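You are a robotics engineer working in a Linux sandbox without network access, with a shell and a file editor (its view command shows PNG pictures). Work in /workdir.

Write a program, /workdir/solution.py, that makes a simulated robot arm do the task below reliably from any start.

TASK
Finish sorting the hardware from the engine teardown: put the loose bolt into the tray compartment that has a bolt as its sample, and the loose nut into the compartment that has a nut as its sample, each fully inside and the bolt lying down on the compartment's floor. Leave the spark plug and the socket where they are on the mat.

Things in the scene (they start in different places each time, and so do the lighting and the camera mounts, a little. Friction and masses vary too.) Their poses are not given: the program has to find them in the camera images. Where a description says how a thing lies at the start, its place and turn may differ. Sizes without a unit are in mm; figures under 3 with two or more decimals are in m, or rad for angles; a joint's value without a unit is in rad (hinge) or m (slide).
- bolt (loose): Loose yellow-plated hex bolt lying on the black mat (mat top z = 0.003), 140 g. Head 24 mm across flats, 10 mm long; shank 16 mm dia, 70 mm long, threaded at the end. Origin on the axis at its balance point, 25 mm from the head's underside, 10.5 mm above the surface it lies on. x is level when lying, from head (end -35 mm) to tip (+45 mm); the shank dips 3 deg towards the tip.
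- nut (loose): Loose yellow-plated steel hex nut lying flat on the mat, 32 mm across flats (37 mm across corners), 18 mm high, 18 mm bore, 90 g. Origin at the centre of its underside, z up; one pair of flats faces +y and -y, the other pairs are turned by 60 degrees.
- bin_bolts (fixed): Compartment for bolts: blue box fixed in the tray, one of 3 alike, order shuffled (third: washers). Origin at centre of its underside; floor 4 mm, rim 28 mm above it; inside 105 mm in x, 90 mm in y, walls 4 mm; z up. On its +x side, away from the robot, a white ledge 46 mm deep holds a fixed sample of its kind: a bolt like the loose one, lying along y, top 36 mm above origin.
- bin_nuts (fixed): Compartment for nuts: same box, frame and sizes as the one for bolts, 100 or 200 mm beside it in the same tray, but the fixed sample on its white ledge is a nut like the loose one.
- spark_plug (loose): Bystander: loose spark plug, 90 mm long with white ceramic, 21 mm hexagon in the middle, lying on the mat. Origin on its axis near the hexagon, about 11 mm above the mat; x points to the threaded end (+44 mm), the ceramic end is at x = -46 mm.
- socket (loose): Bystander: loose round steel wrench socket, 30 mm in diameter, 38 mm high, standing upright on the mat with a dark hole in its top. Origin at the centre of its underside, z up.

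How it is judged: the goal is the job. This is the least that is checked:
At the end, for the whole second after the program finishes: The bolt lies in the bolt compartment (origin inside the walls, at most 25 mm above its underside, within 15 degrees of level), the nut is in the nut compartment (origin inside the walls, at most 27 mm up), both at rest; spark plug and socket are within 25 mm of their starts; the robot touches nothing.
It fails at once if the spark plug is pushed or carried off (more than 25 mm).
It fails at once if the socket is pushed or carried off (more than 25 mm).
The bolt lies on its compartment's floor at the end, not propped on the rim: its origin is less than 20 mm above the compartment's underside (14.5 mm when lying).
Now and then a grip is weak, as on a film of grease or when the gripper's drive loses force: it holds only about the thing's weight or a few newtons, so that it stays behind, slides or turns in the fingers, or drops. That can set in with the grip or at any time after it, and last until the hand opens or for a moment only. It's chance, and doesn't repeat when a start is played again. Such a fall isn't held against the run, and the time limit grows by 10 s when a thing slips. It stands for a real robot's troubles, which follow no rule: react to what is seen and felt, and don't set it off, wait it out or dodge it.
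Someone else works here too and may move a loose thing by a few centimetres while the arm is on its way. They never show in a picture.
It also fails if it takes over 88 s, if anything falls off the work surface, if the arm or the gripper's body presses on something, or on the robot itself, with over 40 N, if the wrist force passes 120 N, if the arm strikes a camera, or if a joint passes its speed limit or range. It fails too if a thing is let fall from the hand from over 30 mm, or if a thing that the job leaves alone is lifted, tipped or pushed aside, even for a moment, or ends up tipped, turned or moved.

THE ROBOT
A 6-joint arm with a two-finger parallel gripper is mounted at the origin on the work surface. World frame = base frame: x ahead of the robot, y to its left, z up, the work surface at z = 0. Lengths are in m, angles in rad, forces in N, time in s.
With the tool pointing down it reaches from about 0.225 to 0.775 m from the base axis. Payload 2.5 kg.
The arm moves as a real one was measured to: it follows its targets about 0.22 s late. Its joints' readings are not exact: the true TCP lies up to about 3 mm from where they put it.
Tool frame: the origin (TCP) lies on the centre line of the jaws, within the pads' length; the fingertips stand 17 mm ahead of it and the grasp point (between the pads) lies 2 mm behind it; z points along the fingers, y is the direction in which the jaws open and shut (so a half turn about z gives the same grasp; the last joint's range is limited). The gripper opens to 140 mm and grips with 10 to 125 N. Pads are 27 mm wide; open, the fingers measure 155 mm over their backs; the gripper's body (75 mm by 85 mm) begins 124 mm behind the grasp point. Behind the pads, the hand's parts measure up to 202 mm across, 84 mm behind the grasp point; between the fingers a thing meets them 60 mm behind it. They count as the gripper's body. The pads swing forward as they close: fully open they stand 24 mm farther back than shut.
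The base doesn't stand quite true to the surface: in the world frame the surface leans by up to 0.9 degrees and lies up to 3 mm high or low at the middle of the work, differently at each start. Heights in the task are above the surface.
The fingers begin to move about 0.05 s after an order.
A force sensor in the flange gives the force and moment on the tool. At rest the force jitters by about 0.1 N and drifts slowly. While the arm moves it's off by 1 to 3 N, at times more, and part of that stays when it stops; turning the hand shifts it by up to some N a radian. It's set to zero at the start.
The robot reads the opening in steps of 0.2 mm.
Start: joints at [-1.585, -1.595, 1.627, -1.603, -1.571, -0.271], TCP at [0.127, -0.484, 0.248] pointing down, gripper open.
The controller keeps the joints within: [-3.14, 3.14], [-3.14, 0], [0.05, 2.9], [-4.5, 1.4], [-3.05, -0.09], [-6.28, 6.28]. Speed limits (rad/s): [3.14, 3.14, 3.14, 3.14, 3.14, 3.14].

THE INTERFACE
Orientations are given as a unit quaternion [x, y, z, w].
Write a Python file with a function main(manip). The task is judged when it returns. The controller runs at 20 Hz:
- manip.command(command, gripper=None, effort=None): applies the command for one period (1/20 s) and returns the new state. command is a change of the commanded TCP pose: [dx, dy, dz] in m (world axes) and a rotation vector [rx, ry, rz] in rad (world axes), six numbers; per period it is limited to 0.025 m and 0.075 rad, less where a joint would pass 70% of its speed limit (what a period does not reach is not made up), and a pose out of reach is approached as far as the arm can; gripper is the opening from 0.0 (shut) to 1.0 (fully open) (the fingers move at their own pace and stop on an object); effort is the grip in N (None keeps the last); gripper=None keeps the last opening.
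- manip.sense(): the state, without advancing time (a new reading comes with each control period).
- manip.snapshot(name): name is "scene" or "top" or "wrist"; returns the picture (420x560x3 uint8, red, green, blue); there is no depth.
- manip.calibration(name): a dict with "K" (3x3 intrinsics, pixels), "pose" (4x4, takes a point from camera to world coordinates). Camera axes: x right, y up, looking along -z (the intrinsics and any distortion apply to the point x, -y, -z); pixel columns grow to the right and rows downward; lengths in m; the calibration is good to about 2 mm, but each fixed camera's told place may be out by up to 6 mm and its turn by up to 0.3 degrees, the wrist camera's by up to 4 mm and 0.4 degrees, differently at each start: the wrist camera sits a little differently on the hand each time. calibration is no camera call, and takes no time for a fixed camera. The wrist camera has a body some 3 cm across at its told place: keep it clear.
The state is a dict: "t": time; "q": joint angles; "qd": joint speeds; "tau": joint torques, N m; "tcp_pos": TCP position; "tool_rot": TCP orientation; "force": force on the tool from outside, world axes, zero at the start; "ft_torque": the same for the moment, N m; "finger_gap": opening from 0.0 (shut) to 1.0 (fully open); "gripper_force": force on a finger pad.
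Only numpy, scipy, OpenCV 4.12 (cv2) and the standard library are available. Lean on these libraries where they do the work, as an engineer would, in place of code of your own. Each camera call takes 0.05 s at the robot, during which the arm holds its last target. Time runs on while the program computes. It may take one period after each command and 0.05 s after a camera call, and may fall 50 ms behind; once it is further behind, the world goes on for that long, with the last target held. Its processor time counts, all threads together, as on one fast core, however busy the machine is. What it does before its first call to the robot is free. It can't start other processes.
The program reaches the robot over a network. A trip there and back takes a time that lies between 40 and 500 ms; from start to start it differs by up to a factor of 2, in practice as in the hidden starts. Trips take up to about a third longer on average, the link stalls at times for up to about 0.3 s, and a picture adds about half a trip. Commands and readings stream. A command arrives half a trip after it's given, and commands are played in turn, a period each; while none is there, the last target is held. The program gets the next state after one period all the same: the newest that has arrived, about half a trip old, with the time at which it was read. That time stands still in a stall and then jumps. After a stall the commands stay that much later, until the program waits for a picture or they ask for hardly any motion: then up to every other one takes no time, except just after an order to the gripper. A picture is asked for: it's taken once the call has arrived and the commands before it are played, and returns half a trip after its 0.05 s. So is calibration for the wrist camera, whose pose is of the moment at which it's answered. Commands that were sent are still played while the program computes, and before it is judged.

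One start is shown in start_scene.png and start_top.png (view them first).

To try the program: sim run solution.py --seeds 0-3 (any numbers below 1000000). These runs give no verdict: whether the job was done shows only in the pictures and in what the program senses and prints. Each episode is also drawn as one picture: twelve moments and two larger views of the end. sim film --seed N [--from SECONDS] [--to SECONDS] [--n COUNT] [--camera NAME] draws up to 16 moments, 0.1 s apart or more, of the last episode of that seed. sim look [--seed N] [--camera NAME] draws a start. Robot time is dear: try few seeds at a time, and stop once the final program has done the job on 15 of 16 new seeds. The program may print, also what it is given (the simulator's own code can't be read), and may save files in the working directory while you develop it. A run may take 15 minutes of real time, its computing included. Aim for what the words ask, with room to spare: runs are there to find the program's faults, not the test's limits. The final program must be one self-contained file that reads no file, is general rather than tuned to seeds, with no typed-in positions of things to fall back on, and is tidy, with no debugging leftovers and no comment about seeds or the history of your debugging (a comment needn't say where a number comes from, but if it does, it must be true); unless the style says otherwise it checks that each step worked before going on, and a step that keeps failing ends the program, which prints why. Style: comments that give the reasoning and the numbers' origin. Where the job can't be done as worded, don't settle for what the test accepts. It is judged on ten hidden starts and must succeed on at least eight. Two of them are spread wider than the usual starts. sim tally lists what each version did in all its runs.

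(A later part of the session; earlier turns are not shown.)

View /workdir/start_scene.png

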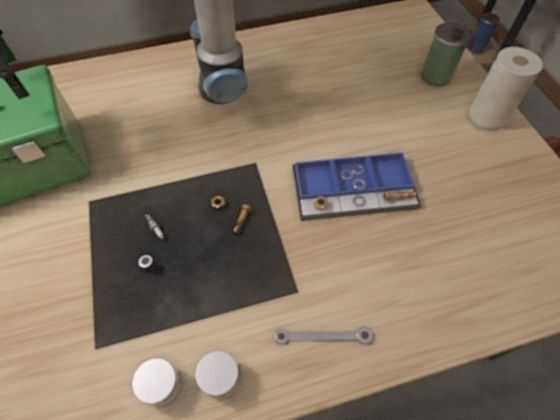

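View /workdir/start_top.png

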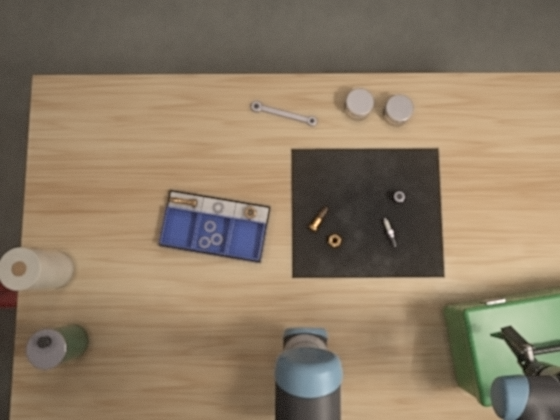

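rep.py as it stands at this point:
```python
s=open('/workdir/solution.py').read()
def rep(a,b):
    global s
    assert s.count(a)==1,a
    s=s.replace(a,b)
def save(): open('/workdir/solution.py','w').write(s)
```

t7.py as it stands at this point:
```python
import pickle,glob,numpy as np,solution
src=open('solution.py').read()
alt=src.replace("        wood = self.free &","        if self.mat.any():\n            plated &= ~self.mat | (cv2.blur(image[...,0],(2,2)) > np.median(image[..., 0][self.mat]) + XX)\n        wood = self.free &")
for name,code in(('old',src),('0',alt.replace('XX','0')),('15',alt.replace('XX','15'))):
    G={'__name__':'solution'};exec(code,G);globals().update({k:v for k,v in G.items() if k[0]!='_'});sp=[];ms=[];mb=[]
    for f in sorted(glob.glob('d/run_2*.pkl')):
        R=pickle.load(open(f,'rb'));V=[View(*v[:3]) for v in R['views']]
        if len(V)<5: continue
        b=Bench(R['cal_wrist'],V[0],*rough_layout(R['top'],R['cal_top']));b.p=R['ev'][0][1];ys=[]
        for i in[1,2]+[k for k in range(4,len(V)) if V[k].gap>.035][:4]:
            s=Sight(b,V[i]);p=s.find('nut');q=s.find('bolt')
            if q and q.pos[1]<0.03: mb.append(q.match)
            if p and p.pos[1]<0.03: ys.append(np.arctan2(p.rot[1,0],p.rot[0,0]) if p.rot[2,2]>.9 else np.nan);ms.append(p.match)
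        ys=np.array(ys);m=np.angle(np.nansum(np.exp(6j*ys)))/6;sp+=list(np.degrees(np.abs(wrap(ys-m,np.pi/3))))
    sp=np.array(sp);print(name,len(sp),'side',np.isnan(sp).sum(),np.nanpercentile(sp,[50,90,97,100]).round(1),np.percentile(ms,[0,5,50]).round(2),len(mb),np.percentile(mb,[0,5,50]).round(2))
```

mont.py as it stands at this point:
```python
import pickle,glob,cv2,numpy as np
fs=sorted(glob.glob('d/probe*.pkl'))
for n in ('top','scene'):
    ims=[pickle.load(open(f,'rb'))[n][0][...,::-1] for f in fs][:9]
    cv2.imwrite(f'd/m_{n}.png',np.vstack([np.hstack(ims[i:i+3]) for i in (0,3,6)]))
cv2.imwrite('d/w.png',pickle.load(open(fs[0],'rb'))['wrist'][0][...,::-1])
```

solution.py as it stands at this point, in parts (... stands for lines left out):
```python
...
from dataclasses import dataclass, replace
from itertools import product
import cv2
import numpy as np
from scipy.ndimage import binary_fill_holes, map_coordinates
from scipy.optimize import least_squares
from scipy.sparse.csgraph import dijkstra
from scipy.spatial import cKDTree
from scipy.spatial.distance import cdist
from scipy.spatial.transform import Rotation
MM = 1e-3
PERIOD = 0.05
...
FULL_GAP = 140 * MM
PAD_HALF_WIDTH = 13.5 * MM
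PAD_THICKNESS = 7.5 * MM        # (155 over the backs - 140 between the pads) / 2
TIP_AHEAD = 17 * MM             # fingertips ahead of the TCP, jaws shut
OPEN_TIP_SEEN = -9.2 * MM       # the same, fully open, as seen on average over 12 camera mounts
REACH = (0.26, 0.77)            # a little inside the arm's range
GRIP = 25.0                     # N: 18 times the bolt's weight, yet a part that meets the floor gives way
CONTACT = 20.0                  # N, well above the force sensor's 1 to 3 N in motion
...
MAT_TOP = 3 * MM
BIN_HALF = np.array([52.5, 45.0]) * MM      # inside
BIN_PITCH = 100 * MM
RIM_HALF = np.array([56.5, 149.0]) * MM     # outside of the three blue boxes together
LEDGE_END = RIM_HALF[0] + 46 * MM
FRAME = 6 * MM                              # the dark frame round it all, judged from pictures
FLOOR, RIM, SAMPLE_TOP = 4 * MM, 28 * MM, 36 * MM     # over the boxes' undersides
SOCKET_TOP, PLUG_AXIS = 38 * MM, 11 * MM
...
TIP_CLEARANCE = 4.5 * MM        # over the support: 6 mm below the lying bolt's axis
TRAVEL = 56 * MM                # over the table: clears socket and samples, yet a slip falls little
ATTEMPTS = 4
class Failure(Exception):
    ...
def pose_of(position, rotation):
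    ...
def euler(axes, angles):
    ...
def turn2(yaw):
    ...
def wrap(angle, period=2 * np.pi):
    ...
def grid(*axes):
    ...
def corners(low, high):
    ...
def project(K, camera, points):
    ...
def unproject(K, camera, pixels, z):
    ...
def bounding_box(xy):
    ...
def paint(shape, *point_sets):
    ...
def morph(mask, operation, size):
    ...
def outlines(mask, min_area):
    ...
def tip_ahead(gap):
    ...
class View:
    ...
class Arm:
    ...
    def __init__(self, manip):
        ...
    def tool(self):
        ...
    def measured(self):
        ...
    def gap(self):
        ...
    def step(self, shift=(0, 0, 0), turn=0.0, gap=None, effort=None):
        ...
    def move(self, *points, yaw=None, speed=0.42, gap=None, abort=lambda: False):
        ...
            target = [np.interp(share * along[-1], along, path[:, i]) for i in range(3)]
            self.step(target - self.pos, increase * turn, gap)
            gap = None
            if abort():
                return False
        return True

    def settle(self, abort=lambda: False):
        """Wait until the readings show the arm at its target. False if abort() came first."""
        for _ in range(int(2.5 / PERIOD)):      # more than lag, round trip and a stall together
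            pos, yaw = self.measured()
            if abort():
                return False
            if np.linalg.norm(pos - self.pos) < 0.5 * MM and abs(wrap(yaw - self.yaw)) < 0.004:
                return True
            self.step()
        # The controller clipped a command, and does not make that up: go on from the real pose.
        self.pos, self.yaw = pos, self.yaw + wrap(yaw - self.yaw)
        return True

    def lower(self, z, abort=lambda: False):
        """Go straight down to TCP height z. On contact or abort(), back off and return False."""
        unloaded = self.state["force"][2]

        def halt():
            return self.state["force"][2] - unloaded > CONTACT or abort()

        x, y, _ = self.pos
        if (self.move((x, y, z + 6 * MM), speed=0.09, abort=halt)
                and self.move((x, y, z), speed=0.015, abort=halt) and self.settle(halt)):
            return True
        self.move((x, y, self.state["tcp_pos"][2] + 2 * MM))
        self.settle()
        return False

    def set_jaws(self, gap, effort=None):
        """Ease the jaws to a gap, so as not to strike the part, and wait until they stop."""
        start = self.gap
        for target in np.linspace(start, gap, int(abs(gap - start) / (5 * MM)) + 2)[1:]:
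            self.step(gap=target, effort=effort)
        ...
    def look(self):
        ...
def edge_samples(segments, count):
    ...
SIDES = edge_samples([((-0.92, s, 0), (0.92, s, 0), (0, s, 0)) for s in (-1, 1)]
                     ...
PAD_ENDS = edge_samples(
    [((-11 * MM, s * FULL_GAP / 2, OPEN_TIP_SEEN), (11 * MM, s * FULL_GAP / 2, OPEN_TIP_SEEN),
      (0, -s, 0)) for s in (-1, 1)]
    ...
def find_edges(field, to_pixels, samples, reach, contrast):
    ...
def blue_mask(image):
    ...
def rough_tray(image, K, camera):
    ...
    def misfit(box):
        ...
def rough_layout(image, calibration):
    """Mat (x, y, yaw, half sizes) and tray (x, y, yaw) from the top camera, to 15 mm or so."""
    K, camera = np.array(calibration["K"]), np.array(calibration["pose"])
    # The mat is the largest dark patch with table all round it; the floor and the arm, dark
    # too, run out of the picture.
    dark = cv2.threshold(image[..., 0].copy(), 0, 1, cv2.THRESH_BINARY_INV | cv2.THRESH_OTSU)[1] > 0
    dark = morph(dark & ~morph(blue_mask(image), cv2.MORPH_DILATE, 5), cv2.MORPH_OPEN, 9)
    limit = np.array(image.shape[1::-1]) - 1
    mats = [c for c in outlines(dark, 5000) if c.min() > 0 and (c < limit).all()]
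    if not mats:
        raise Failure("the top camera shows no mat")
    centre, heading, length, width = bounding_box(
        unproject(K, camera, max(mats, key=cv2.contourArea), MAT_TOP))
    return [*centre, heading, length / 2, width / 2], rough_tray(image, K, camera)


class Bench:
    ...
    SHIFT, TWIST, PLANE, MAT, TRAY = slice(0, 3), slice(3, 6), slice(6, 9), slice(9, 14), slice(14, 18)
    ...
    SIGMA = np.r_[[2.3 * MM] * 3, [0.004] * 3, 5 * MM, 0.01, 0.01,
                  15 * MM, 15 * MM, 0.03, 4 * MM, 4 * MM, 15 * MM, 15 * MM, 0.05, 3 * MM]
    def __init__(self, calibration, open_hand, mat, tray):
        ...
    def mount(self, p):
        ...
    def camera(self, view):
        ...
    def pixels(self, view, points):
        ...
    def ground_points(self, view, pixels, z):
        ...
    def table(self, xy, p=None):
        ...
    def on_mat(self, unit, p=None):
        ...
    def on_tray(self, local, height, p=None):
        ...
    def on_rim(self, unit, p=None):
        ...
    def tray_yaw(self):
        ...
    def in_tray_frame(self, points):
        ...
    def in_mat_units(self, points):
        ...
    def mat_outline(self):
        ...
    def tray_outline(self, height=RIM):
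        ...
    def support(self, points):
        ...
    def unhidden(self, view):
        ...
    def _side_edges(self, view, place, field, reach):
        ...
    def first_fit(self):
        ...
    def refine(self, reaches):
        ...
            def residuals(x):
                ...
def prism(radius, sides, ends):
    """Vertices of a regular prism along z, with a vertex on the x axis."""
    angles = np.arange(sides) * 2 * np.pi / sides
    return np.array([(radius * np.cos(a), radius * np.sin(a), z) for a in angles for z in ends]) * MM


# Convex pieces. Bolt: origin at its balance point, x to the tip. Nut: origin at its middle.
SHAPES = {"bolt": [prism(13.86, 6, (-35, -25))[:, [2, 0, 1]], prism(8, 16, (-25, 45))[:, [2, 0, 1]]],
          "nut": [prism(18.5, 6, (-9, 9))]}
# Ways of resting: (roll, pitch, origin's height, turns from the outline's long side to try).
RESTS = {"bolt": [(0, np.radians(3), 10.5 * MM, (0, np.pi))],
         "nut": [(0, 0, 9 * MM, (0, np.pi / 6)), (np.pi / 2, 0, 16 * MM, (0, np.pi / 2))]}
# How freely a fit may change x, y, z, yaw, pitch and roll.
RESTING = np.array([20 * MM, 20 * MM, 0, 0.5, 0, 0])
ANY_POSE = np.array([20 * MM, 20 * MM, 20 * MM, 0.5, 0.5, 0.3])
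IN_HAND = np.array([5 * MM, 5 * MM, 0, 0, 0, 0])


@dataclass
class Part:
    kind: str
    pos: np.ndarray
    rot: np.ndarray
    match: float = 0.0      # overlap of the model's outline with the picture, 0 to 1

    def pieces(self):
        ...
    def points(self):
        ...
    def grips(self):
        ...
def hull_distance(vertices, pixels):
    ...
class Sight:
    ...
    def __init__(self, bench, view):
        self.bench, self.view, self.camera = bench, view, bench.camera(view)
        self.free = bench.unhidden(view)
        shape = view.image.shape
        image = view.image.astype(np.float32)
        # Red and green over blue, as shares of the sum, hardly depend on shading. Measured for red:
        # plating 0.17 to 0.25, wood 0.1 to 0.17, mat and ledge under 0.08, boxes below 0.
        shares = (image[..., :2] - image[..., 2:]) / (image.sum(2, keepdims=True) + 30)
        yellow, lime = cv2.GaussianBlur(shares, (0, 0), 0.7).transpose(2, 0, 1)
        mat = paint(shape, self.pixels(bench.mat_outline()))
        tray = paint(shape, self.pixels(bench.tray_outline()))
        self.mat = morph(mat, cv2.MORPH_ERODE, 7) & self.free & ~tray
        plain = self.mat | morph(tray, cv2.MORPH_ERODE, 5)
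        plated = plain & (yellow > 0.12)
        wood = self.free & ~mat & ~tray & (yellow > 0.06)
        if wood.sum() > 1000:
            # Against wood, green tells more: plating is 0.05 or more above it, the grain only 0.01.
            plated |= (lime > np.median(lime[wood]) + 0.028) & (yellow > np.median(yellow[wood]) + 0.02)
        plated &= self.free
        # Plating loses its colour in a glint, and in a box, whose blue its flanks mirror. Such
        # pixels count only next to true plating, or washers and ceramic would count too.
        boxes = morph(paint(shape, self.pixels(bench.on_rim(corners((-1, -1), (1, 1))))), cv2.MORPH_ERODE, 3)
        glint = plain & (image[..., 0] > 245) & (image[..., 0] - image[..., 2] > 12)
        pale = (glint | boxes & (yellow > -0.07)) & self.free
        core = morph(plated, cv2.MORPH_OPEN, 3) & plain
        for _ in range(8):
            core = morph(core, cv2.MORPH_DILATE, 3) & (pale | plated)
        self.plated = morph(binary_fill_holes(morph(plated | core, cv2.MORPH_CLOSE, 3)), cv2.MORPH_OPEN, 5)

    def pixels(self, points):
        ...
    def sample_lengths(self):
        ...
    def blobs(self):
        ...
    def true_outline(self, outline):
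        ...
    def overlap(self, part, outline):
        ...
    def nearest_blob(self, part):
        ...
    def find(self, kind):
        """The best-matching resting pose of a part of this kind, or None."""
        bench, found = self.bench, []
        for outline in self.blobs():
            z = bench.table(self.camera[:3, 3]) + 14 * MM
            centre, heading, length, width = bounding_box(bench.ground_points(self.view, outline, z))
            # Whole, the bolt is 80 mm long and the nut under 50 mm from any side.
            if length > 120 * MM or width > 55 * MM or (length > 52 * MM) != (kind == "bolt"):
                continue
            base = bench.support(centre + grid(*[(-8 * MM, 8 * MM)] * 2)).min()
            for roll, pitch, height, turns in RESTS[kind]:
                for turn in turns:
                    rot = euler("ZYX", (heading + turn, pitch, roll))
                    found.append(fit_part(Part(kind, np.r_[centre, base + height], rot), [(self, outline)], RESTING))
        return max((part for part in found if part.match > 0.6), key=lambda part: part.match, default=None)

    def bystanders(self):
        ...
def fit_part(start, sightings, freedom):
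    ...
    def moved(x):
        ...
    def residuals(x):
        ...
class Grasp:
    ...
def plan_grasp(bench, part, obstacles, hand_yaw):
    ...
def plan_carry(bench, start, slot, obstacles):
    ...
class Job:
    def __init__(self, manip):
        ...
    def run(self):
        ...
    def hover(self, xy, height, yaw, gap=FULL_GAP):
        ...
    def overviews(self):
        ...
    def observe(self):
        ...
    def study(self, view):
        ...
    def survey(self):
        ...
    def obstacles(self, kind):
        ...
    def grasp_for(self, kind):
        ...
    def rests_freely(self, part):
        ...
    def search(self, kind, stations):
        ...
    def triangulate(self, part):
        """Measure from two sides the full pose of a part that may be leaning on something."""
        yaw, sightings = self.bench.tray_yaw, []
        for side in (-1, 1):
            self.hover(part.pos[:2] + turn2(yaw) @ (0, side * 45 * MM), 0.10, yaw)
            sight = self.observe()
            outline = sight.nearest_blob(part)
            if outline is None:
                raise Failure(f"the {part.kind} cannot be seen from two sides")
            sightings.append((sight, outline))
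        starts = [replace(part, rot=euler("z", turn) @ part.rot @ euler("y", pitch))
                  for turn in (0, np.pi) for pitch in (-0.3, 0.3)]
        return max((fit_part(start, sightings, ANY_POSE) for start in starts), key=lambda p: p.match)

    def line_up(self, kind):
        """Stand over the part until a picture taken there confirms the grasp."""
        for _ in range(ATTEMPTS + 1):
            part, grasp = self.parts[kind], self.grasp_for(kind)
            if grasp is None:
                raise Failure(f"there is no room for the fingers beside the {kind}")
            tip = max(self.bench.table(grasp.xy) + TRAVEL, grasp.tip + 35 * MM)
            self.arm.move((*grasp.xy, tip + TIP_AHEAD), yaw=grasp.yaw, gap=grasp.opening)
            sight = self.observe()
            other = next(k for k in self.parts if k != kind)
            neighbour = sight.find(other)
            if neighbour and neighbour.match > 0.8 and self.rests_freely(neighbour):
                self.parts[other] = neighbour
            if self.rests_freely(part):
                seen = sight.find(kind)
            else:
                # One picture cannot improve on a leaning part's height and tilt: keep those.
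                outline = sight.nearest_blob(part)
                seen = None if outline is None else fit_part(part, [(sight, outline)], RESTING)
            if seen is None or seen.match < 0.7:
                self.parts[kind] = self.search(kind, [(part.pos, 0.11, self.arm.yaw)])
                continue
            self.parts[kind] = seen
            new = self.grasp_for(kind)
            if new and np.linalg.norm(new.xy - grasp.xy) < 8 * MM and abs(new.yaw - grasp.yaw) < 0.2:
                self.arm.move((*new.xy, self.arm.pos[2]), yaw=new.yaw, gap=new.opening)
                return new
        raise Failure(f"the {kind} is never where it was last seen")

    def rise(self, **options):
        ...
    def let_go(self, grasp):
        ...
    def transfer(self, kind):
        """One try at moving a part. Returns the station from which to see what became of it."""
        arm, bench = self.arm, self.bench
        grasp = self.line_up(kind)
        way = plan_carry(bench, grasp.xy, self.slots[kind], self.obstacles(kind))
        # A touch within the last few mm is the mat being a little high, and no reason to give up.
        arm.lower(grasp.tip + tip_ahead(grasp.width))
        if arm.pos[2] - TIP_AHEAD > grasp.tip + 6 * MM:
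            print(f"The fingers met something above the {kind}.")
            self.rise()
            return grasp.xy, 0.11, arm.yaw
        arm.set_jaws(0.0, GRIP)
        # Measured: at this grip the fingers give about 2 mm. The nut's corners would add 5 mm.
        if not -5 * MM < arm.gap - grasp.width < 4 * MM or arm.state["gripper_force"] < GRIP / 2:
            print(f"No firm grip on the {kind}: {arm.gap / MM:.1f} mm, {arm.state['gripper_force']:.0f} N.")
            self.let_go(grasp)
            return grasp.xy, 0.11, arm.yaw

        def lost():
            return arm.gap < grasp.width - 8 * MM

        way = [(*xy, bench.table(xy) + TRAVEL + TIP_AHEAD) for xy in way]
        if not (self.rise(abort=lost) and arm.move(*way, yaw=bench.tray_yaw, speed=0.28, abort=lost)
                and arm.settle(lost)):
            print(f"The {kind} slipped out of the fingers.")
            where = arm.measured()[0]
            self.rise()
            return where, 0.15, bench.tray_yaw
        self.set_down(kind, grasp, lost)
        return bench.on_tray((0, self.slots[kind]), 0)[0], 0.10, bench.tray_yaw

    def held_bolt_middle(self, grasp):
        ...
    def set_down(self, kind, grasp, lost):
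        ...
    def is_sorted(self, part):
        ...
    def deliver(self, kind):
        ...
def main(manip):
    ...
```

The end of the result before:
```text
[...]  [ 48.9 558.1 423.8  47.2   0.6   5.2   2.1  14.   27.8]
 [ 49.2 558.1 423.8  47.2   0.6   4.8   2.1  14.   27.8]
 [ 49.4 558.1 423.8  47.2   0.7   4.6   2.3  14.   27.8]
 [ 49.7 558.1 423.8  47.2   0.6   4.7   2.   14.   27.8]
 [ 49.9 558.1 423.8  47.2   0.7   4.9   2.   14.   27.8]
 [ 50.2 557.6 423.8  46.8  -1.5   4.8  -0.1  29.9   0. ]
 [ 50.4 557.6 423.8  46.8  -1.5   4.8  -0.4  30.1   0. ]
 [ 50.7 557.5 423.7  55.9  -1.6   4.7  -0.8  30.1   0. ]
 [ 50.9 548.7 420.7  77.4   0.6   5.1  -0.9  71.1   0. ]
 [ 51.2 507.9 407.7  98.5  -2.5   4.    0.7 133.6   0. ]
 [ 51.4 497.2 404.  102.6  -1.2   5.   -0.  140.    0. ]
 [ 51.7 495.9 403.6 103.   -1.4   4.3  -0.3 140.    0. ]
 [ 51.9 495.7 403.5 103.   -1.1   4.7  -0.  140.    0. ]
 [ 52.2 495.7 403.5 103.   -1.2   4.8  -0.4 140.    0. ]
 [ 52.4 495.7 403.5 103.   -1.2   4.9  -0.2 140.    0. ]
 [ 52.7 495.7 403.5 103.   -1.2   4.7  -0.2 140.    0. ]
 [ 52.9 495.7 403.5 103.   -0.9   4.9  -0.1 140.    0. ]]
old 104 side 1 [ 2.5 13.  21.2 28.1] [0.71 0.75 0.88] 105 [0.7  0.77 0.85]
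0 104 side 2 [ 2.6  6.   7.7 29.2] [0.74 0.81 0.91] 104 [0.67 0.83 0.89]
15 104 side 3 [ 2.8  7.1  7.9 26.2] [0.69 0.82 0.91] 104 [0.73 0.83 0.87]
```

```bash
cd /workdir; python3 - <<'E'
from rep import *
import rep as r
rep("        wood = self.free &","""        if self.mat.any():
            # A part casts a yellow glow into its own shadow, which is darker than the mat.
            plated &= ~self.mat | (cv2.blur(image[..., 0], (2, 2)) > np.median(image[..., 0][self.mat]))
        wood = self.free &""")
rep("def settle(self, abort=lambda: False):","def settle(self, abort=lambda: False, within=0.5 * MM):")
rep("- self.pos) < 0.5 * MM and","- self.pos) < within and")
rep("""        x, y, _ = self.pos
        if (self.move((x, y, z + 6 * MM), speed=0.09, abort=halt)
                and self.move((x, y, z), speed=0.015, abort=halt) and self.settle(halt)):
            return True
        self.move((x, y, self.state["tcp_pos"][2] + 2 * MM))
        self.settle()
""","""        x, y, _ = self.pos
        give = 1.5 * MM     # a light touch holds the arm off its target by up to about 1 mm
        if (self.move((x, y, z + 6 * MM), speed=0.09, abort=halt)
                and self.move((x, y, z), speed=0.015, abort=halt) and self.settle(halt, give)):
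            return True
        self.move((x, y, self.state["tcp_pos"][2] + 2 * MM))
        self.settle(within=give)
""")
rep("< GRIP / 2:","< 0.75 * GRIP:")
rep("    match: float = 0.0      # overlap of the model's outline with the picture, 0 to 1\n","    match: float = 0.0      # overlap of the model's outline with the picture, 0 to 1\n    resting: bool = True    # height and tilt follow from what it lies on, rather than from two views\n")
rep("""@ euler("y", pitch))
""","""@ euler("y", pitch), resting=False)
""")
rep("""            if self.rests_freely(part):
                seen""","""            if part.resting:
                seen""")
rep("""        return max((part for part in found if part.match > 0.6), key=lambda part: part.match, default=None)""",
"""        # A nut is taken to stand on its side only if that fits clearly better than lying flat.
        return max((part for part in found if part.match > 0.6),
                   key=lambda part: part.match + 0.1 * part.rot[2, 2], default=None)""")
rep("""            if new and np.linalg.norm(new.xy - grasp.xy) < 8 * MM and abs(new.yaw - grasp.yaw) < 0.2:
""","""            # The nut shows whole between the jaws at any turn, the bolt only if nearly in line.
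            leeway = 0.2 if kind == "bolt" else np.pi / 6
            if new and np.linalg.norm(new.xy - grasp.xy) < 8 * MM and abs(new.yaw - grasp.yaw) < leeway:
""")
save()
E
awk 'length>110{print FILENAME": "FNR": "length}' solution.py; sed -n 1,60p solution.py; sed -n '/^class Sight/,$p' solution.py
```

```text
solution.py: 597: 117
solution.py: 611: 121
solution.py: 624: 116
solution.py: 644: 111
solution.py: 689: 112
solution.py: 692: 113
"""Sort the loose bolt and nut into the compartments that show them as samples.

The top camera only says roughly where the mat and the tray are. Everything else is
measured with the wrist camera, relative to the hand, so that the errors of the joint
readings largely cancel. Heights come from the pictures too: fingertips on the table were
measured to be as stiff as 50 N/mm, too stiff to feel for with half a second of delay.

Lengths are in m and angles in rad. Sizes without a note are from the task description.
"""
from dataclasses import dataclass, replace
from itertools import product

import cv2
import numpy as np
from scipy.ndimage import binary_fill_holes, map_coordinates
from scipy.optimize import least_squares
from scipy.sparse.csgraph import dijkstra
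from scipy.spatial import cKDTree
from scipy.spatial.distance import cdist
from scipy.spatial.transform import Rotation

MM = 1e-3
PERIOD = 0.05

# The hand.
FULL_GAP = 140 * MM
PAD_HALF_WIDTH = 13.5 * MM
PAD_THICKNESS = 7.5 * MM        # (155 over the backs - 140 between the pads) / 2
TIP_AHEAD = 17 * MM             # fingertips ahead of the TCP, jaws shut
OPEN_TIP_SEEN = -9.2 * MM       # the same, fully open, as seen on average over 12 camera mounts
REACH = (0.26, 0.77)            # a little inside the arm's range
GRIP = 25.0                     # N: 18 times the bolt's weight, yet a part that meets the floor gives way
CONTACT = 20.0                  # N, well above the force sensor's 1 to 3 N in motion

# Mat and tray. Tray frame: origin under the middle compartment, x towards the ledge.
MAT_TOP = 3 * MM
BIN_HALF = np.array([52.5, 45.0]) * MM      # inside
BIN_PITCH = 100 * MM
RIM_HALF = np.array([56.5, 149.0]) * MM     # outside of the three blue boxes together
LEDGE_END = RIM_HALF[0] + 46 * MM
FRAME = 6 * MM                              # the dark frame round it all, judged from pictures
FLOOR, RIM, SAMPLE_TOP = 4 * MM, 28 * MM, 36 * MM     # over the boxes' undersides
SOCKET_TOP, PLUG_AXIS = 38 * MM, 11 * MM

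# Heights of the fingertips.
TIP_CLEARANCE = 4.5 * MM        # over the support: 6 mm below the lying bolt's axis
TRAVEL = 56 * MM                # over the table: clears socket and samples, yet a slip falls little

ATTEMPTS = 4


class Failure(Exception):
    """A step that cannot be done, or keeps failing."""


# ---------------------------------------------------------------- geometry

def pose_of(position, rotation):
    pose = np.eye(4)
    pose[:3, :3], pose[:3, 3] = rotation, position
class Sight:
    """One wrist picture, split into yellow-plated things, other things and background."""

    def __init__(self, bench, view):
        self.bench, self.view, self.camera = bench, view, bench.camera(view)
        self.free = bench.unhidden(view)
        shape = view.image.shape
        image = view.image.astype(np.float32)
        # Red and green over blue, as shares of the sum, hardly depend on shading. Measured for red:
        # plating 0.17 to 0.25, wood 0.1 to 0.17, mat and ledge under 0.08, boxes below 0.
        shares = (image[..., :2] - image[..., 2:]) / (image.sum(2, keepdims=True) + 30)
        yellow, lime = cv2.GaussianBlur(shares, (0, 0), 0.7).transpose(2, 0, 1)
        mat = paint(shape, self.pixels(bench.mat_outline()))
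        tray = paint(shape, self.pixels(bench.tray_outline()))
        self.mat = morph(mat, cv2.MORPH_ERODE, 7) & self.free & ~tray
        plain = self.mat | morph(tray, cv2.MORPH_ERODE, 5)
        plated = plain & (yellow > 0.12)
        if self.mat.any():
            # A part casts a yellow glow into its own shadow, which is darker than the mat.
            plated &= ~self.mat | (cv2.blur(image[..., 0], (2, 2)) > np.median(image[..., 0][self.mat]))
        wood = self.free & ~mat & ~tray & (yellow > 0.06)
        if wood.sum() > 1000:
            # Against wood, green tells more: plating is 0.05 or more above it, the grain only 0.01.
            plated |= (lime > np.median(lime[wood]) + 0.028) & (yellow > np.median(yellow[wood]) + 0.02)
        plated &= self.free
        # Plating loses its colour in a glint, and in a box, whose blue its flanks mirror. Such
        # pixels count only next to true plating, or washers and ceramic would count too.
        boxes = morph(paint(shape, self.pixels(bench.on_rim(corners((-1, -1), (1, 1))))), cv2.MORPH_ERODE, 3)
        glint = plain & (image[..., 0] > 245) & (image[..., 0] - image[..., 2] > 12)
        pale = (glint | boxes & (yellow > -0.07)) & self.free
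        core = morph(plated, cv2.MORPH_OPEN, 3) & plain
        for _ in range(8):
            core = morph(core, cv2.MORPH_DILATE, 3) & (pale | plated)
        self.plated = morph(binary_fill_holes(morph(plated | core, cv2.MORPH_CLOSE, 3)), cv2.MORPH_OPEN, 5)

    def pixels(self, points):
        return project(self.bench.K, self.camera, points)

    def sample_lengths(self):
        """How much of each compartment's ledge, along y, lies under something plated."""
        across, along = np.arange(62, 98, 2) * MM, np.arange(-44, 45, 2) * MM
        lengths = {}
        for slot in (-BIN_PITCH, 0.0, BIN_PITCH):
            at = self.pixels(self.bench.on_tray(grid(across, along + slot), SAMPLE_TOP - 12 * MM))
            hits = map_coordinates(self.plated, at.T[::-1], order=0).reshape(len(across), -1)
            lengths[slot] = (hits.sum(0) >= 2).sum() * 2 * MM
        return lengths

    def blobs(self):
        """Outlines of the plated things, without the fixed samples."""
        z = self.bench.table(self.camera[:3, 3]) + SAMPLE_TOP - 12 * MM
        for outline in outlines(self.plated, 150):
            x, y = self.bench.in_tray_frame(self.bench.ground_points(self.view, outline, z).mean(0))[0]
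            if not (RIM_HALF[0] + 10 * MM < x < LEDGE_END and abs(y) < RIM_HALF[1]):
                yield outline

    def true_outline(self, outline):
        """Up to about 100 of an outline's pixels, less those where the hand or frame cuts it."""
        kept = outline[morph(self.free, cv2.MORPH_ERODE, 7)[outline[:, 1], outline[:, 0]]]
        return kept[::len(kept) // 100 + 1].astype(float)

    def overlap(self, part, outline):
        """Intersection over union of model and blob; 0 if under a third of the model is in view."""
        model = paint(self.free.shape, *map(self.pixels, part.pieces()))
        whole = sum(cv2.contourArea(cv2.convexHull(self.pixels(p).astype(np.float32))) for p in part.pieces())
        blob = cv2.fillPoly(np.zeros(model.shape, np.uint8), [outline], 1) > 0
        model &= self.free
        return (model & blob).sum() / (model | blob).sum() if model.sum() > whole / 3 else 0.0

    def nearest_blob(self, part):
        at = self.pixels(part.points())
        near = [(cdist(at, c).min(1).mean(), i, c) for i, c in enumerate(self.blobs())]
        return min(near)[2] if near and min(near)[0] < 30 else None

    def find(self, kind):
        """The best-matching resting pose of a part of this kind, or None."""
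        bench, found = self.bench, []
        for outline in self.blobs():
            z = bench.table(self.camera[:3, 3]) + 14 * MM
            centre, heading, length, width = bounding_box(bench.ground_points(self.view, outline, z))
            # Whole, the bolt is 80 mm long and the nut under 50 mm from any side.
            if length > 120 * MM or width > 55 * MM or (length > 52 * MM) != (kind == "bolt"):
                continue
            base = bench.support(centre + grid(*[(-8 * MM, 8 * MM)] * 2)).min()
            for roll, pitch, height, turns in RESTS[kind]:
                for turn in turns:
                    rot = euler("ZYX", (heading + turn, pitch, roll))
                    found.append(fit_part(Part(kind, np.r_[centre, base + height], rot), [(self, outline)], RESTING))
        # A nut is taken to stand on its side only if that fits clearly better than lying flat.
        return max((part for part in found if part.match > 0.6),
                   key=lambda part: part.match + 0.1 * part.rot[2, 2], default=None)

    def bystanders(self):
        """Points (x, y, z) on the bright unplated things on the mat, and a mask of the bare mat."""
        if not self.mat.any():
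            return np.empty((0, 3)), self.mat
        plated = morph(paint(self.free.shape, *outlines(self.plated, 150)), cv2.MORPH_DILATE, 7)
        open_mat = self.mat & ~plated
        # The top-hat keeps things up to 25 pixels thick and drops the mat's broad stains. The rest is
        # made white first, so that a strip of mat between two dark things does not look bright.
        blue = self.view.image[..., 2]
        bright = cv2.morphologyEx(np.where(open_mat, blue, np.uint8(255)), cv2.MORPH_TOPHAT, np.ones((25, 25), np.uint8))
        bright = (cv2.blur(bright, (3, 3)) > 38) & (cv2.blur(blue, (3, 3)) > np.median(blue[self.mat]) + 25)
        mask = morph(bright & open_mat, cv2.MORPH_CLOSE, 9)
        sharp = open_mat & (cv2.morphologyEx(blue, cv2.MORPH_GRADIENT, np.ones((3, 3), np.uint8)) > 50)
        top, points = self.bench.table(self.camera[:3, 3]) + MAT_TOP, [np.empty((0, 3))]
        for outline in outlines(mask, 25):
            if sharp[outline[:, 1], outline[:, 0]].mean() < 0.25:      # a stain has no edge
                continue
            # Of the socket only the round top shows; anything else is the plug or a piece of it.
            _, _, length, width = bounding_box(self.bench.ground_points(self.view, outline, top + SOCKET_TOP))
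            z = top + (SOCKET_TOP if width > 22 * MM and length < 45 * MM else PLUG_AXIS)
            xy = self.bench.ground_points(self.view, outline[::2], z)
            points.append(np.c_[xy, np.full(len(xy), z)])
        return np.concatenate(points), morph(self.mat & ~paint(mask.shape, *outlines(mask, 25)), cv2.MORPH_ERODE, 9)


def fit_part(start, sightings, freedom):
    """Fit a part's pose so that its silhouette follows its outline in each (sight, outline)."""
    edges = [(sight, sight.true_outline(outline)) for sight, outline in sightings]
    loose = freedom > 0

    def moved(x):
        change = np.zeros(6)
        change[loose] = x[1:] * freedom[loose]
        return replace(start, pos=start.pos + change[:3],
                       rot=euler("z", change[3]) @ start.rot @ euler("YX", change[4:]))

    def residuals(x):
        # x[0] takes up an outline that is a pixel or so too fat or thin, lest the pose does.
        pieces = moved(x).pieces()
        return np.concatenate([np.min([hull_distance(sight.pixels(p), edge) for p in pieces], axis=0) - x[0]
                               for sight, edge in edges] + [x])

    part = moved(least_squares(residuals, np.zeros(1 + loose.sum()), loss="soft_l1", ftol=1e-3, max_nfev=25).x)
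    part.match = min(sight.overlap(part, outline) for sight, outline in sightings)
    return part


# ---------------------------------------------------------------- planning

@dataclass
class Grasp:
    xy: np.ndarray
    tip: float          # fingertip level
    yaw: float
    width: float
    opening: float
    score: float


def plan_grasp(bench, part, obstacles, hand_yaw):
    """The grasp that best keeps the fingers off their surroundings, or None if none does."""
    grasps = []
    for (centre, across, width, best, highest), slack in product(part.grips(), np.array([12, 9, 6, 4]) * MM):
        if not REACH[0] - 30 * MM < np.linalg.norm(centre[:2]) <= REACH[1] + 5 * MM:
            continue
        yaw = hand_yaw + wrap(np.arctan2(across[1], across[0]) + np.pi / 2 - hand_yaw, np.pi)
        half = np.array([PAD_HALF_WIDTH, width / 2 + slack + PAD_THICKNESS])
        beyond = np.abs((obstacles[:, :2] - centre[:2]) @ turn2(yaw)) - half
        clearance = np.linalg.norm(np.maximum(beyond, 0), axis=1).min(initial=1.0)
        # Sampled more finely than the 4 mm walls, 2 mm beyond all that the fingers sweep.
        swept = grid(*(np.linspace(-h, h, int(h / (1.5 * MM)) + 1) for h in half + 2 * MM))
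        tip = max(best, bench.support(swept @ turn2(yaw).T + centre[:2]).max() + TIP_CLEARANCE)
        if clearance > 2 * MM and tip <= highest:
            # Room counts most, on either side of the fingers; then depth, balance and turning.
            score = (min(clearance, 12 * MM) + 0.5 * slack + min(clearance, slack) - (tip - best)
                     - 0.5 * np.linalg.norm(centre - part.pos) - 2 * MM * abs(yaw - hand_yaw))
            grasps.append(Grasp(centre[:2], tip, yaw, width, width + 2 * slack, score))
    return max(grasps, key=lambda grasp: grasp.score, default=None)


def plan_carry(bench, start, slot, obstacles):
    """Waypoints (x, y) to a compartment that pass over as little as possible.

    A part may slip at any time, so the way avoids the other things, and enters the tray straight
    from the robot's side: a fall then ends on open ground or in the right compartment.
    """
    goal, entry = bench.on_tray([(0, slot), (-RIM_HALF[0] - 55 * MM, slot)], 0)[:, :2]
    if bench.support(start)[0] > bench.table(start) + MAT_TOP + MM and np.linalg.norm(start - goal) < BIN_PITCH:
        return [goal]
    entry *= max(1, REACH[0] / np.linalg.norm(entry))
    tray = bench.on_tray(grid(np.linspace(-RIM_HALF[0], LEDGE_END, 12), np.linspace(-1, 1, 21) * RIM_HALF[1]), 0)
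    # Only the mat and the table between it and the tray are known to be free of tall things.
    nodes = np.r_[[start, entry], bench.on_mat(grid(*[np.linspace(-0.9, 0.9, 6)] * 2))[:, :2],
                  bench.on_tray(grid([-RIM_HALF[0] - 55 * MM], np.linspace(-0.2, 0.2, 5)), 0)[:, :2]]
    nodes = nodes[(np.linalg.norm(nodes, axis=1) < REACH[1]) | (np.arange(len(nodes)) < 2)]
    shares = (np.arange(16)[:, None] + 0.5) / 16
    legs = nodes[:, None, None] + shares * (nodes - nodes[:, None])[:, :, None]
    # Wanted: the bolt's half length and a bounce from the other things, less from the tray,
    # and never closer to the base than the arm reaches.
    crowding = (np.maximum(90 * MM - cKDTree(obstacles[:, :2]).query(legs)[0], 0)
                + 1.5 * np.maximum(50 * MM - cKDTree(tray[:, :2]).query(legs)[0], 0)
                + 20 * np.maximum(REACH[0] - np.linalg.norm(legs, axis=-1), 0))
    cost = cdist(nodes, nodes) * (1 + (crowding / (15 * MM)) ** 2).mean(-1) + 20 * MM   # per corner
    towards_entry = dijkstra(cost, indices=1, return_predecessors=True)[1]
    way = [towards_entry[0]]
    while way[-1] != 1:
        way.append(towards_entry[way[-1]])
    return [*nodes[way], goal]


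# ---------------------------------------------------------------- the job

class Job:
    def __init__(self, manip):
        self.arm = Arm(manip)
        mat, tray = rough_layout(manip.snapshot("top"), manip.calibration("top"))
        self.bench = Bench(manip.calibration("wrist"), self.arm.look(), mat, tray)
        self.bystanders = np.empty((0, 3))
        self.parts, self.slots = {}, {}

    def run(self):
        self.survey()
        # The one with more room goes first, which may make room for the other.
        grasps = {kind: self.grasp_for(kind) for kind in self.parts}
        for kind in sorted(grasps, key=lambda k: -grasps[k].score if grasps[k] else np.inf):
            self.deliver(kind)
        print("Done: the bolt and the nut were each seen lying in their compartment.")

    def hover(self, xy, height, yaw, gap=FULL_GAP):
        """Bring the camera, rather than the TCP, over xy."""
        tcp = xy[:2] - turn2(yaw) @ (self.bench.told_mount[:2, 3] * (1, -1))
        if np.abs(self.bench.in_mat_units(xy)).max() < 1:
            # Stay some 30 mm within the mat: tall things stand round it, and the open hand is wide.
            tcp = self.bench.on_mat(np.clip(self.bench.in_mat_units(tcp), -0.85, 0.85))[0, :2]
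        tcp *= np.clip(np.linalg.norm(tcp), *REACH) / np.linalg.norm(tcp)
        self.arm.move((*tcp, self.bench.table(tcp) + height), yaw=yaw, gap=gap)

    def overviews(self):
        """Camera stations (xy, TCP height, yaw): two over the mat, apart in x and y to fix its
        plane, and one from which tray and ledge fill the picture."""
        mat = self.bench.mat_outline()[:, :2].mean(0)
        return [(mat + (0.07, -0.09), 0.29, 0.0), (mat + (-0.01, 0.09), 0.29, 0.0),
                (self.bench.on_tray((0.01, 0), 0)[0], 0.19, self.bench.tray_yaw)]

    def observe(self):
        """Take a picture here and bring the bench and the bystanders up to date with it."""
        self.bench.views.append(self.arm.look())
        self.bench.refine([4])
        return self.study(self.bench.views[-1])

    def study(self, view):
        sight = Sight(self.bench, view)
        # Bystanders can be moved too, so forget what was seen earlier where the mat is now bare.
        points, bare = sight.bystanders()
        gone = map_coordinates(bare, sight.pixels(self.bystanders).T[::-1], order=0)
        self.bystanders = np.r_[self.bystanders[~gone], points]
        return sight

    def survey(self):
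        self.arm.move(self.arm.pos + (0, 0, 0.04))      # the hand starts low over a toolbox
        for station in self.overviews():
            self.hover(*station)
            self.bench.views.append(self.arm.look())
        self.bench.first_fit()
        sights = [self.study(view) for view in self.bench.views[:2]]

        lengths = Sight(self.bench, self.bench.views[2]).sample_lengths()
        washer, nut, bolt = sorted(lengths, key=lengths.get)
        if not lengths[washer] < 15 * MM < lengths[nut] < 55 * MM < lengths[bolt]:
            raise Failure("the samples on the ledges cannot be told apart")
        self.slots = {"bolt": bolt, "nut": nut}
        for kind in self.slots:
            found = [part for part in (sight.find(kind) for sight in sights) if part]
            self.parts[kind] = max(found, key=lambda part: part.match) if found else self.search(kind, [])

    def obstacles(self, kind):
        """Points on all other loose things. What seems to lie on the part itself is a glint."""
        others = [part.points() for part in self.parts.values() if part.kind != kind]
        outline = hull_distance(self.parts[kind].points()[:, :2], self.bystanders[:, :2])
        return np.concatenate([self.bystanders[outline > 3 * MM], *others])

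    def grasp_for(self, kind):
        return plan_grasp(self.bench, self.parts[kind], self.obstacles(kind), self.arm.yaw)

    def rests_freely(self, part):
        """Whether a resting pose is believable: it fits well and cuts into no wall."""
        points = part.points()
        return part.match > 0.75 and (self.bench.support(points) < points[:, 2] + 5 * MM).all()

    def search(self, kind, stations):
        """Find a part: from the given stations, and failing that from ever wider views."""
        between = (self.bench.on_tray((-0.1, 0), 0)[0] + self.bench.mat_outline().mean(0)) / 2
        for station in [*stations, *self.overviews()[::-1], (between, 0.38, 0.0)]:
            self.hover(*station)
            part = self.observe().find(kind)
            if part:
                return part if self.rests_freely(part) else self.triangulate(part)
        raise Failure(f"the {kind} is nowhere to be seen")

    def triangulate(self, part):
        """Measure from two sides the full pose of a part that may be leaning on something."""
        yaw, sightings = self.bench.tray_yaw, []
        for side in (-1, 1):
            self.hover(part.pos[:2] + turn2(yaw) @ (0, side * 45 * MM), 0.10, yaw)
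            sight = self.observe()
            outline = sight.nearest_blob(part)
            if outline is None:
                raise Failure(f"the {part.kind} cannot be seen from two sides")
            sightings.append((sight, outline))
        starts = [replace(part, rot=euler("z", turn) @ part.rot @ euler("y", pitch), resting=False)
                  for turn in (0, np.pi) for pitch in (-0.3, 0.3)]
        return max((fit_part(start, sightings, ANY_POSE) for start in starts), key=lambda p: p.match)

    def line_up(self, kind):
        """Stand over the part until a picture taken there confirms the grasp."""
        for _ in range(ATTEMPTS + 1):
            part, grasp = self.parts[kind], self.grasp_for(kind)
            if grasp is None:
                raise Failure(f"there is no room for the fingers beside the {kind}")
            tip = max(self.bench.table(grasp.xy) + TRAVEL, grasp.tip + 35 * MM)
            self.arm.move((*grasp.xy, tip + TIP_AHEAD), yaw=grasp.yaw, gap=grasp.opening)
            sight = self.observe()
            other = next(k for k in self.parts if k != kind)
            neighbour = sight.find(other)
            if neighbour and neighbour.match > 0.8 and self.rests_freely(neighbour):
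                self.parts[other] = neighbour
            if part.resting:
                seen = sight.find(kind)
            else:
                # One picture cannot improve on a leaning part's height and tilt: keep those.
                outline = sight.nearest_blob(part)
                seen = None if outline is None else fit_part(part, [(sight, outline)], RESTING)
            if seen is None or seen.match < 0.7:
                self.parts[kind] = self.search(kind, [(part.pos, 0.11, self.arm.yaw)])
                continue
            self.parts[kind] = seen
            new = self.grasp_for(kind)
            # The nut shows whole between the jaws at any turn, the bolt only if nearly in line.
            leeway = 0.2 if kind == "bolt" else np.pi / 6
            if new and np.linalg.norm(new.xy - grasp.xy) < 8 * MM and abs(new.yaw - grasp.yaw) < leeway:
                self.arm.move((*new.xy, self.arm.pos[2]), yaw=new.yaw, gap=new.opening)
                return new
        raise Failure(f"the {kind} is never where it was last seen")

    def rise(self, **options):
        x, y, z = self.arm.pos
        top = max(self.bench.table((x, y)) + TRAVEL + TIP_AHEAD, z + 30 * MM)
        return self.arm.move((x, y, top), speed=0.15, **options)

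    def let_go(self, grasp):
        """Open only as far as planned, to keep off the walls and the neighbours, and rise."""
        self.arm.set_jaws(grasp.opening)
        self.rise()

    def transfer(self, kind):
        """One try at moving a part. Returns the station from which to see what became of it."""
        arm, bench = self.arm, self.bench
        grasp = self.line_up(kind)
        way = plan_carry(bench, grasp.xy, self.slots[kind], self.obstacles(kind))
        # A touch within the last few mm is the mat being a little high, and no reason to give up.
        arm.lower(grasp.tip + tip_ahead(grasp.width))
        if arm.pos[2] - TIP_AHEAD > grasp.tip + 6 * MM:
            print(f"The fingers met something above the {kind}.")
            self.rise()
            return grasp.xy, 0.11, arm.yaw
        arm.set_jaws(0.0, GRIP)
        # Measured: at this grip the fingers give about 2 mm. The nut's corners would add 5 mm.
        if not -5 * MM < arm.gap - grasp.width < 4 * MM or arm.state["gripper_force"] < 0.75 * GRIP:
            print(f"No firm grip on the {kind}: {arm.gap / MM:.1f} mm, {arm.state['gripper_force']:.0f} N.")
            self.let_go(grasp)
            return grasp.xy, 0.11, arm.yaw

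        def lost():
            return arm.gap < grasp.width - 8 * MM

        way = [(*xy, bench.table(xy) + TRAVEL + TIP_AHEAD) for xy in way]
        if not (self.rise(abort=lost) and arm.move(*way, yaw=bench.tray_yaw, speed=0.28, abort=lost)
                and arm.settle(lost)):
            print(f"The {kind} slipped out of the fingers.")
            where = arm.measured()[0]
            self.rise()
            return where, 0.15, bench.tray_yaw
        self.set_down(kind, grasp, lost)
        return bench.on_tray((0, self.slots[kind]), 0)[0], 0.10, bench.tray_yaw

    def held_bolt_middle(self, grasp):
        """How far ahead of the TCP the middle of the held bolt is. With only 12 mm to spare at
        either end of the compartment, this is measured rather than taken from the grasp."""
        arm, part = self.arm, self.parts["bolt"]
        carried = euler("z", arm.yaw - grasp.yaw)
        offset = carried @ (part.pos - (*grasp.xy, grasp.tip + tip_ahead(grasp.width)))
        held = Part("bolt", arm.pos + offset, carried @ part.rot)
        sight = self.observe()
        outline = sight.nearest_blob(held)
        if outline is not None:
            seen = fit_part(held, [(sight, outline)], IN_HAND)
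            held = seen if seen.match > 0.7 else held
        ahead = (held.points() - arm.pos)[:, :2] @ turn2(arm.yaw)[:, 0]
        return (ahead.min() + ahead.max()) / 2

    def set_down(self, kind, grasp, lost):
        arm = self.arm
        middle = self.held_bolt_middle(grasp) if kind == "bolt" else 0.0
        x, y, floor = self.bench.on_tray((-middle, self.slots[kind]), FLOOR)[0]
        arm.move((x, y, arm.pos[2]))
        # As far over the floor as the fingertips were over the part's underside. A part picked up
        # askew hangs lower than that limit, and the floor turns it level between the pads.
        hang = np.clip(grasp.tip - self.parts[kind].points()[:, 2].min(), TIP_CLEARANCE, 10 * MM)
        # Were the part to slip now, the jaws would shut and come down on top of it. So stop
        # above a lying part first (18.5 mm at the most under the pads), and go on only if it is held.
        for tip in (23 * MM, hang):
            if lost() or not arm.lower(floor + tip + tip_ahead(grasp.width), lost):
                break
        self.let_go(replace(grasp, opening=grasp.width + 14 * MM))

    def is_sorted(self, part):
        """Wholly within its compartment's walls (to the 3 mm one can see) and down on the floor."""
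        centre = (0, self.slots[part.kind])
        inside = (np.abs(self.bench.in_tray_frame(part.points()) - centre) < BIN_HALF + 3 * MM).all()
        height = part.pos[2] - self.bench.on_tray(centre, FLOOR)[0, 2]
        if part.kind == "bolt":
            return inside and height < 15.5 * MM and abs(part.rot[2, 0]) < np.sin(np.radians(12))
        return inside and height < 20 * MM

    def deliver(self, kind):
        for _ in range(ATTEMPTS):
            self.parts[kind] = self.search(kind, [self.transfer(kind)])
            if self.is_sorted(self.parts[kind]):
                print(f"The {kind} is in its compartment at {self.arm.state['t']:.1f} s.")
                return
            print(f"The {kind} is not in place yet.")
        raise Failure(f"the {kind} is still not in its compartment after {ATTEMPTS} tries")


def main(manip):
    try:
        Job(manip).run()
    except Failure as why:
        print(f"Stopped: {why}.")
```

```bash
cd /workdir; python3 - <<'E'
from rep import *
import rep as r
a=r.s.index("    # The mat is the largest dark patch"); b=r.s.index("    return [*centre, heading, length / 2")
r.s=r.s[:a]+'''    # The mat is the large dark patch with table all round it; the floor and the arm, dark too,
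    # run out of the picture. Shadow or sheen may spoil one threshold, so the squarest of three wins.
    red = image[..., 0].copy()
    otsu = cv2.threshold(red, 0, 1, cv2.THRESH_OTSU)[0]
    not_tray = ~morph(blue_mask(image), cv2.MORPH_DILATE, 5)
    limit = np.array(red.shape[::-1]) - 1
    patches = [unproject(K, camera, c, MAT_TOP) for share in (1.1, 0.95, 0.8)
               for c in outlines(morph((red < share * otsu) & not_tray, cv2.MORPH_OPEN, 9), 10000)
               if c.min() > 0 and (c < limit).all()]
    if not patches:
        raise Failure("the top camera shows no mat")
    centre, heading, length, width = bounding_box(
        max(patches, key=lambda xy: cv2.contourArea(xy.astype(np.float32)) / np.prod(bounding_box(xy)[2:])))
'''+r.s[b:]
a=r.s.index("\n        lengths = Sight(self.bench, self.bench.views[2])"); b=r.s.index("        for kind in self.slots:\n            found")
r.s=r.s[:a]+"        self.slots = self.read_samples()\n"+r.s[b:]
rep("""    def obstacles(self, kind):""","""    def read_samples(self):
        \"\"\"The y, in the tray's frame, of the compartment for each kind.\"\"\"
        sight = Sight(self.bench, self.bench.views[-1])
        for aside in (60 * MM, -60 * MM, None):
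            lengths = sight.sample_lengths()
            washer, nut, bolt = sorted(lengths, key=lengths.get)
            # The washer is not plated, the nut is 32 to 37 mm across and the bolt 80 mm long.
            if lengths[washer] < 15 * MM < lengths[nut] < 55 * MM < lengths[bolt]:
                return {"bolt": bolt, "nut": nut}
            if aside is not None:       # a glint goes away with the viewpoint
                self.hover(self.bench.on_tray((0.03, aside), 0)[0], 0.19, self.bench.tray_yaw)
                sight = self.observe()
        raise Failure("the samples on the ledges cannot be told apart")

    def obstacles(self, kind):""")
rep("""                    rot = euler("ZYX", (heading + turn, pitch, roll))
                    found.append(fit_part(Part(kind, np.r_[centre, base + height], rot), [(self, outline)], RESTING))
""","""                    start = Part(kind, np.r_[centre, base + height], euler("ZYX", (heading + turn, pitch, roll)))
                    found.append(fit_part(start, [(self, outline)], RESTING))
""")
rep("""        bright = cv2.morphologyEx(np.where(open_mat, blue, np.uint8(255)), cv2.MORPH_TOPHAT, np.ones((25, 25), np.uint8))
""","""        whitened = np.where(open_mat, blue, np.uint8(255))
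        bright = cv2.morphologyEx(whitened, cv2.MORPH_TOPHAT, np.ones((25, 25), np.uint8))
""")
rep("""        return np.concatenate(points), morph(self.mat & ~paint(mask.shape, *outlines(mask, 25)), cv2.MORPH_ERODE, 9)
""","""        bare = morph(self.mat & ~paint(mask.shape, *outlines(mask, 25)), cv2.MORPH_ERODE, 9)
        return np.concatenate(points), bare
""")
rep("def hover(self, xy, height, yaw, gap=FULL_GAP):","def hover(self, xy, height, yaw):")
rep("yaw=yaw, gap=gap)\n\n    def overviews","yaw=yaw, gap=FULL_GAP)\n\n    def overviews")
rep("        tcp = xy[:2] - turn2(yaw)","        # The tool points down, so its y axis is the mirror of a level frame's.\n        tcp = xy[:2] - turn2(yaw)")
rep("""                print(f"The {kind} is in its compartment at {self.arm.state['t']:.1f} s.")
""","""                x, y = (self.bench.in_tray_frame(self.parts[kind].pos)[0] - (0, self.slots[kind])) / MM
                print(f"The {kind} lies in its compartment, ({x:.0f}, {y:.0f}) mm from the middle.")
""")
save()
E
wc -l solution.py; grep -n "^def \|^class " solution.py | awk -F'[ (:]' '{print $3}' | sort | uniq -d; python3 - <<'E'
from solution import *
import pickle,glob
o=[]
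for f in glob.glob('d/probe*.pkl'): o.append(rough_layout(*pickle.load(open(f,'rb'))['top'])[0])
for f in glob.glob('d/run*.pkl'): R=pickle.load(open(f,'rb'));o.append(rough_layout(R['top'],R['cal_top'])[0])
o=np.array(o);print(len(o),o.min(0).round(3),o.max(0).round(3))
E
sim run solution.py --seeds 100-107
```

```text
956 solution.py
45 [ 0.521 -0.209  1.562  0.226  0.196] [ 0.537 -0.19   1.582  0.232  0.201]
seed 100: ran (43.86 s, 0.61 s of it while the program computed)
  peaks (forces smoothed over 0.04 s; joint_speed as a share of its limit): {'wrist_N': 5.59, 'joint_speed': 0.43}
  printed:
    The bolt lies in its compartment, (7, 0) mm from the middle.
    The nut lies in its compartment, (1, -0) mm from the middle.
    Done: the bolt and the nut were each seen lying in their compartment.
seed 101: ran (41.78 s, 0.75 s of it while the program computed)
  peaks (forces smoothed over 0.04 s; joint_speed as a share of its limit): {'wrist_N': 6.21, 'joint_speed': 0.28}
  printed:
    The bolt lies in its compartment, (-5, -0) mm from the middle.
    The nut lies in its compartment, (1, -1) mm from the middle.
    Done: the bolt and the nut were each seen lying in their compartment.
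seed 102: ran (10.72 s, 0.19 s of it while the program computed)
  peaks (forces smoothed over 0.04 s; joint_speed as a share of its limit): {'wrist_N': 1.56, 'joint_speed': 0.28}
  printed:
    Stopped: there is no room for the fingers beside the bolt.
seed 103: ran (42.32 s, 0.64 s of it while the program computed)
  peaks (forces smoothed over 0.04 s; joint_speed as a share of its limit): {'wrist_N': 5.22, 'joint_speed': 0.62}; upsets: ['bolt was moved 18 mm at 9.1 s']
  printed:
    The nut lies in its compartment, (2, 0) mm from the middle.
    The bolt lies in its compartment, (-5, -0) mm from the middle.
    Done: the bolt and the nut were each seen lying in their compartment.
seed 104: ran (42.92 s, 0.64 s of it while the program computed)
  peaks (forces smoothed over 0.04 s; joint_speed as a share of its limit): {'wrist_N': 5.23, 'joint_speed': 0.3}
  printed:
    The nut lies in its compartment, (1, 1) mm from the middle.
    The bolt lies in its compartment, (-5, -0) mm from the middle.
    Done: the bolt and the nut were each seen lying in their compartment.
seed 105: ran (45.07 s, 0.96 s of it while the program computed)
  peaks (forces smoothed over 0.04 s; joint_speed as a share of its limit): {'wrist_N': 5.82, 'joint_speed': 0.32}; upsets: ['bolt was moved 29 mm at 25.9 s']
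  printed:
    The nut lies in its compartment, (2, -0) mm from the middle.
    The bolt lies in its compartment, (7, 0) mm from the middle.
    Done: the bolt and the nut were each seen lying in their compartment.
seed 106: ran (46.05 s, 0.97 s of it while the program computed)
  peaks (forces smoothed over 0.04 s; joint_speed as a share of its limit): {'wrist_N': 4.26, 'joint_speed': 0.53}
  printed:
    The nut lies in its compartment, (3, 1) mm from the middle.
    The bolt lies in its compartment, (5, -1) mm from the middle.
    Done: the bolt and the nut were each seen lying in their compartment.
seed 107: ran (45.59 s, 0.74 s of it while the program computed)
  peaks (forces smoothed over 0.04 s; joint_speed as a share of its limit): {'wrist_N': 5.3, 'joint_speed': 0.32}
  printed:
    The nut lies in its compartment, (1, -0) mm from the middle.
    No firm grip on the bolt: 15.0 mm, 11 N.
    The bolt is not in place yet.
    The bolt lies in its compartment, (-5, -0) mm from the middle.
    Done: the bolt and the nut were each seen lying in their compartment.
seed 100 drawn, picture: /workdir/pics/film_55_100.png
seed 101 drawn, picture: /workdir/pics/film_55_101.png
seed 102 drawn, picture: /workdir/pics/film_55_102.png
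seed 103 drawn, picture: /workdir/pics/film_55_103.png
seed 104 drawn, picture: /workdir/pics/film_55_104.png
seed 105 drawn, picture: /workdir/pics/film_55_105.png
seed 106 drawn, picture: /workdir/pics/film_55_106.png
seed 107 drawn, picture: /workdir/pics/film_55_107.png
8 run
```

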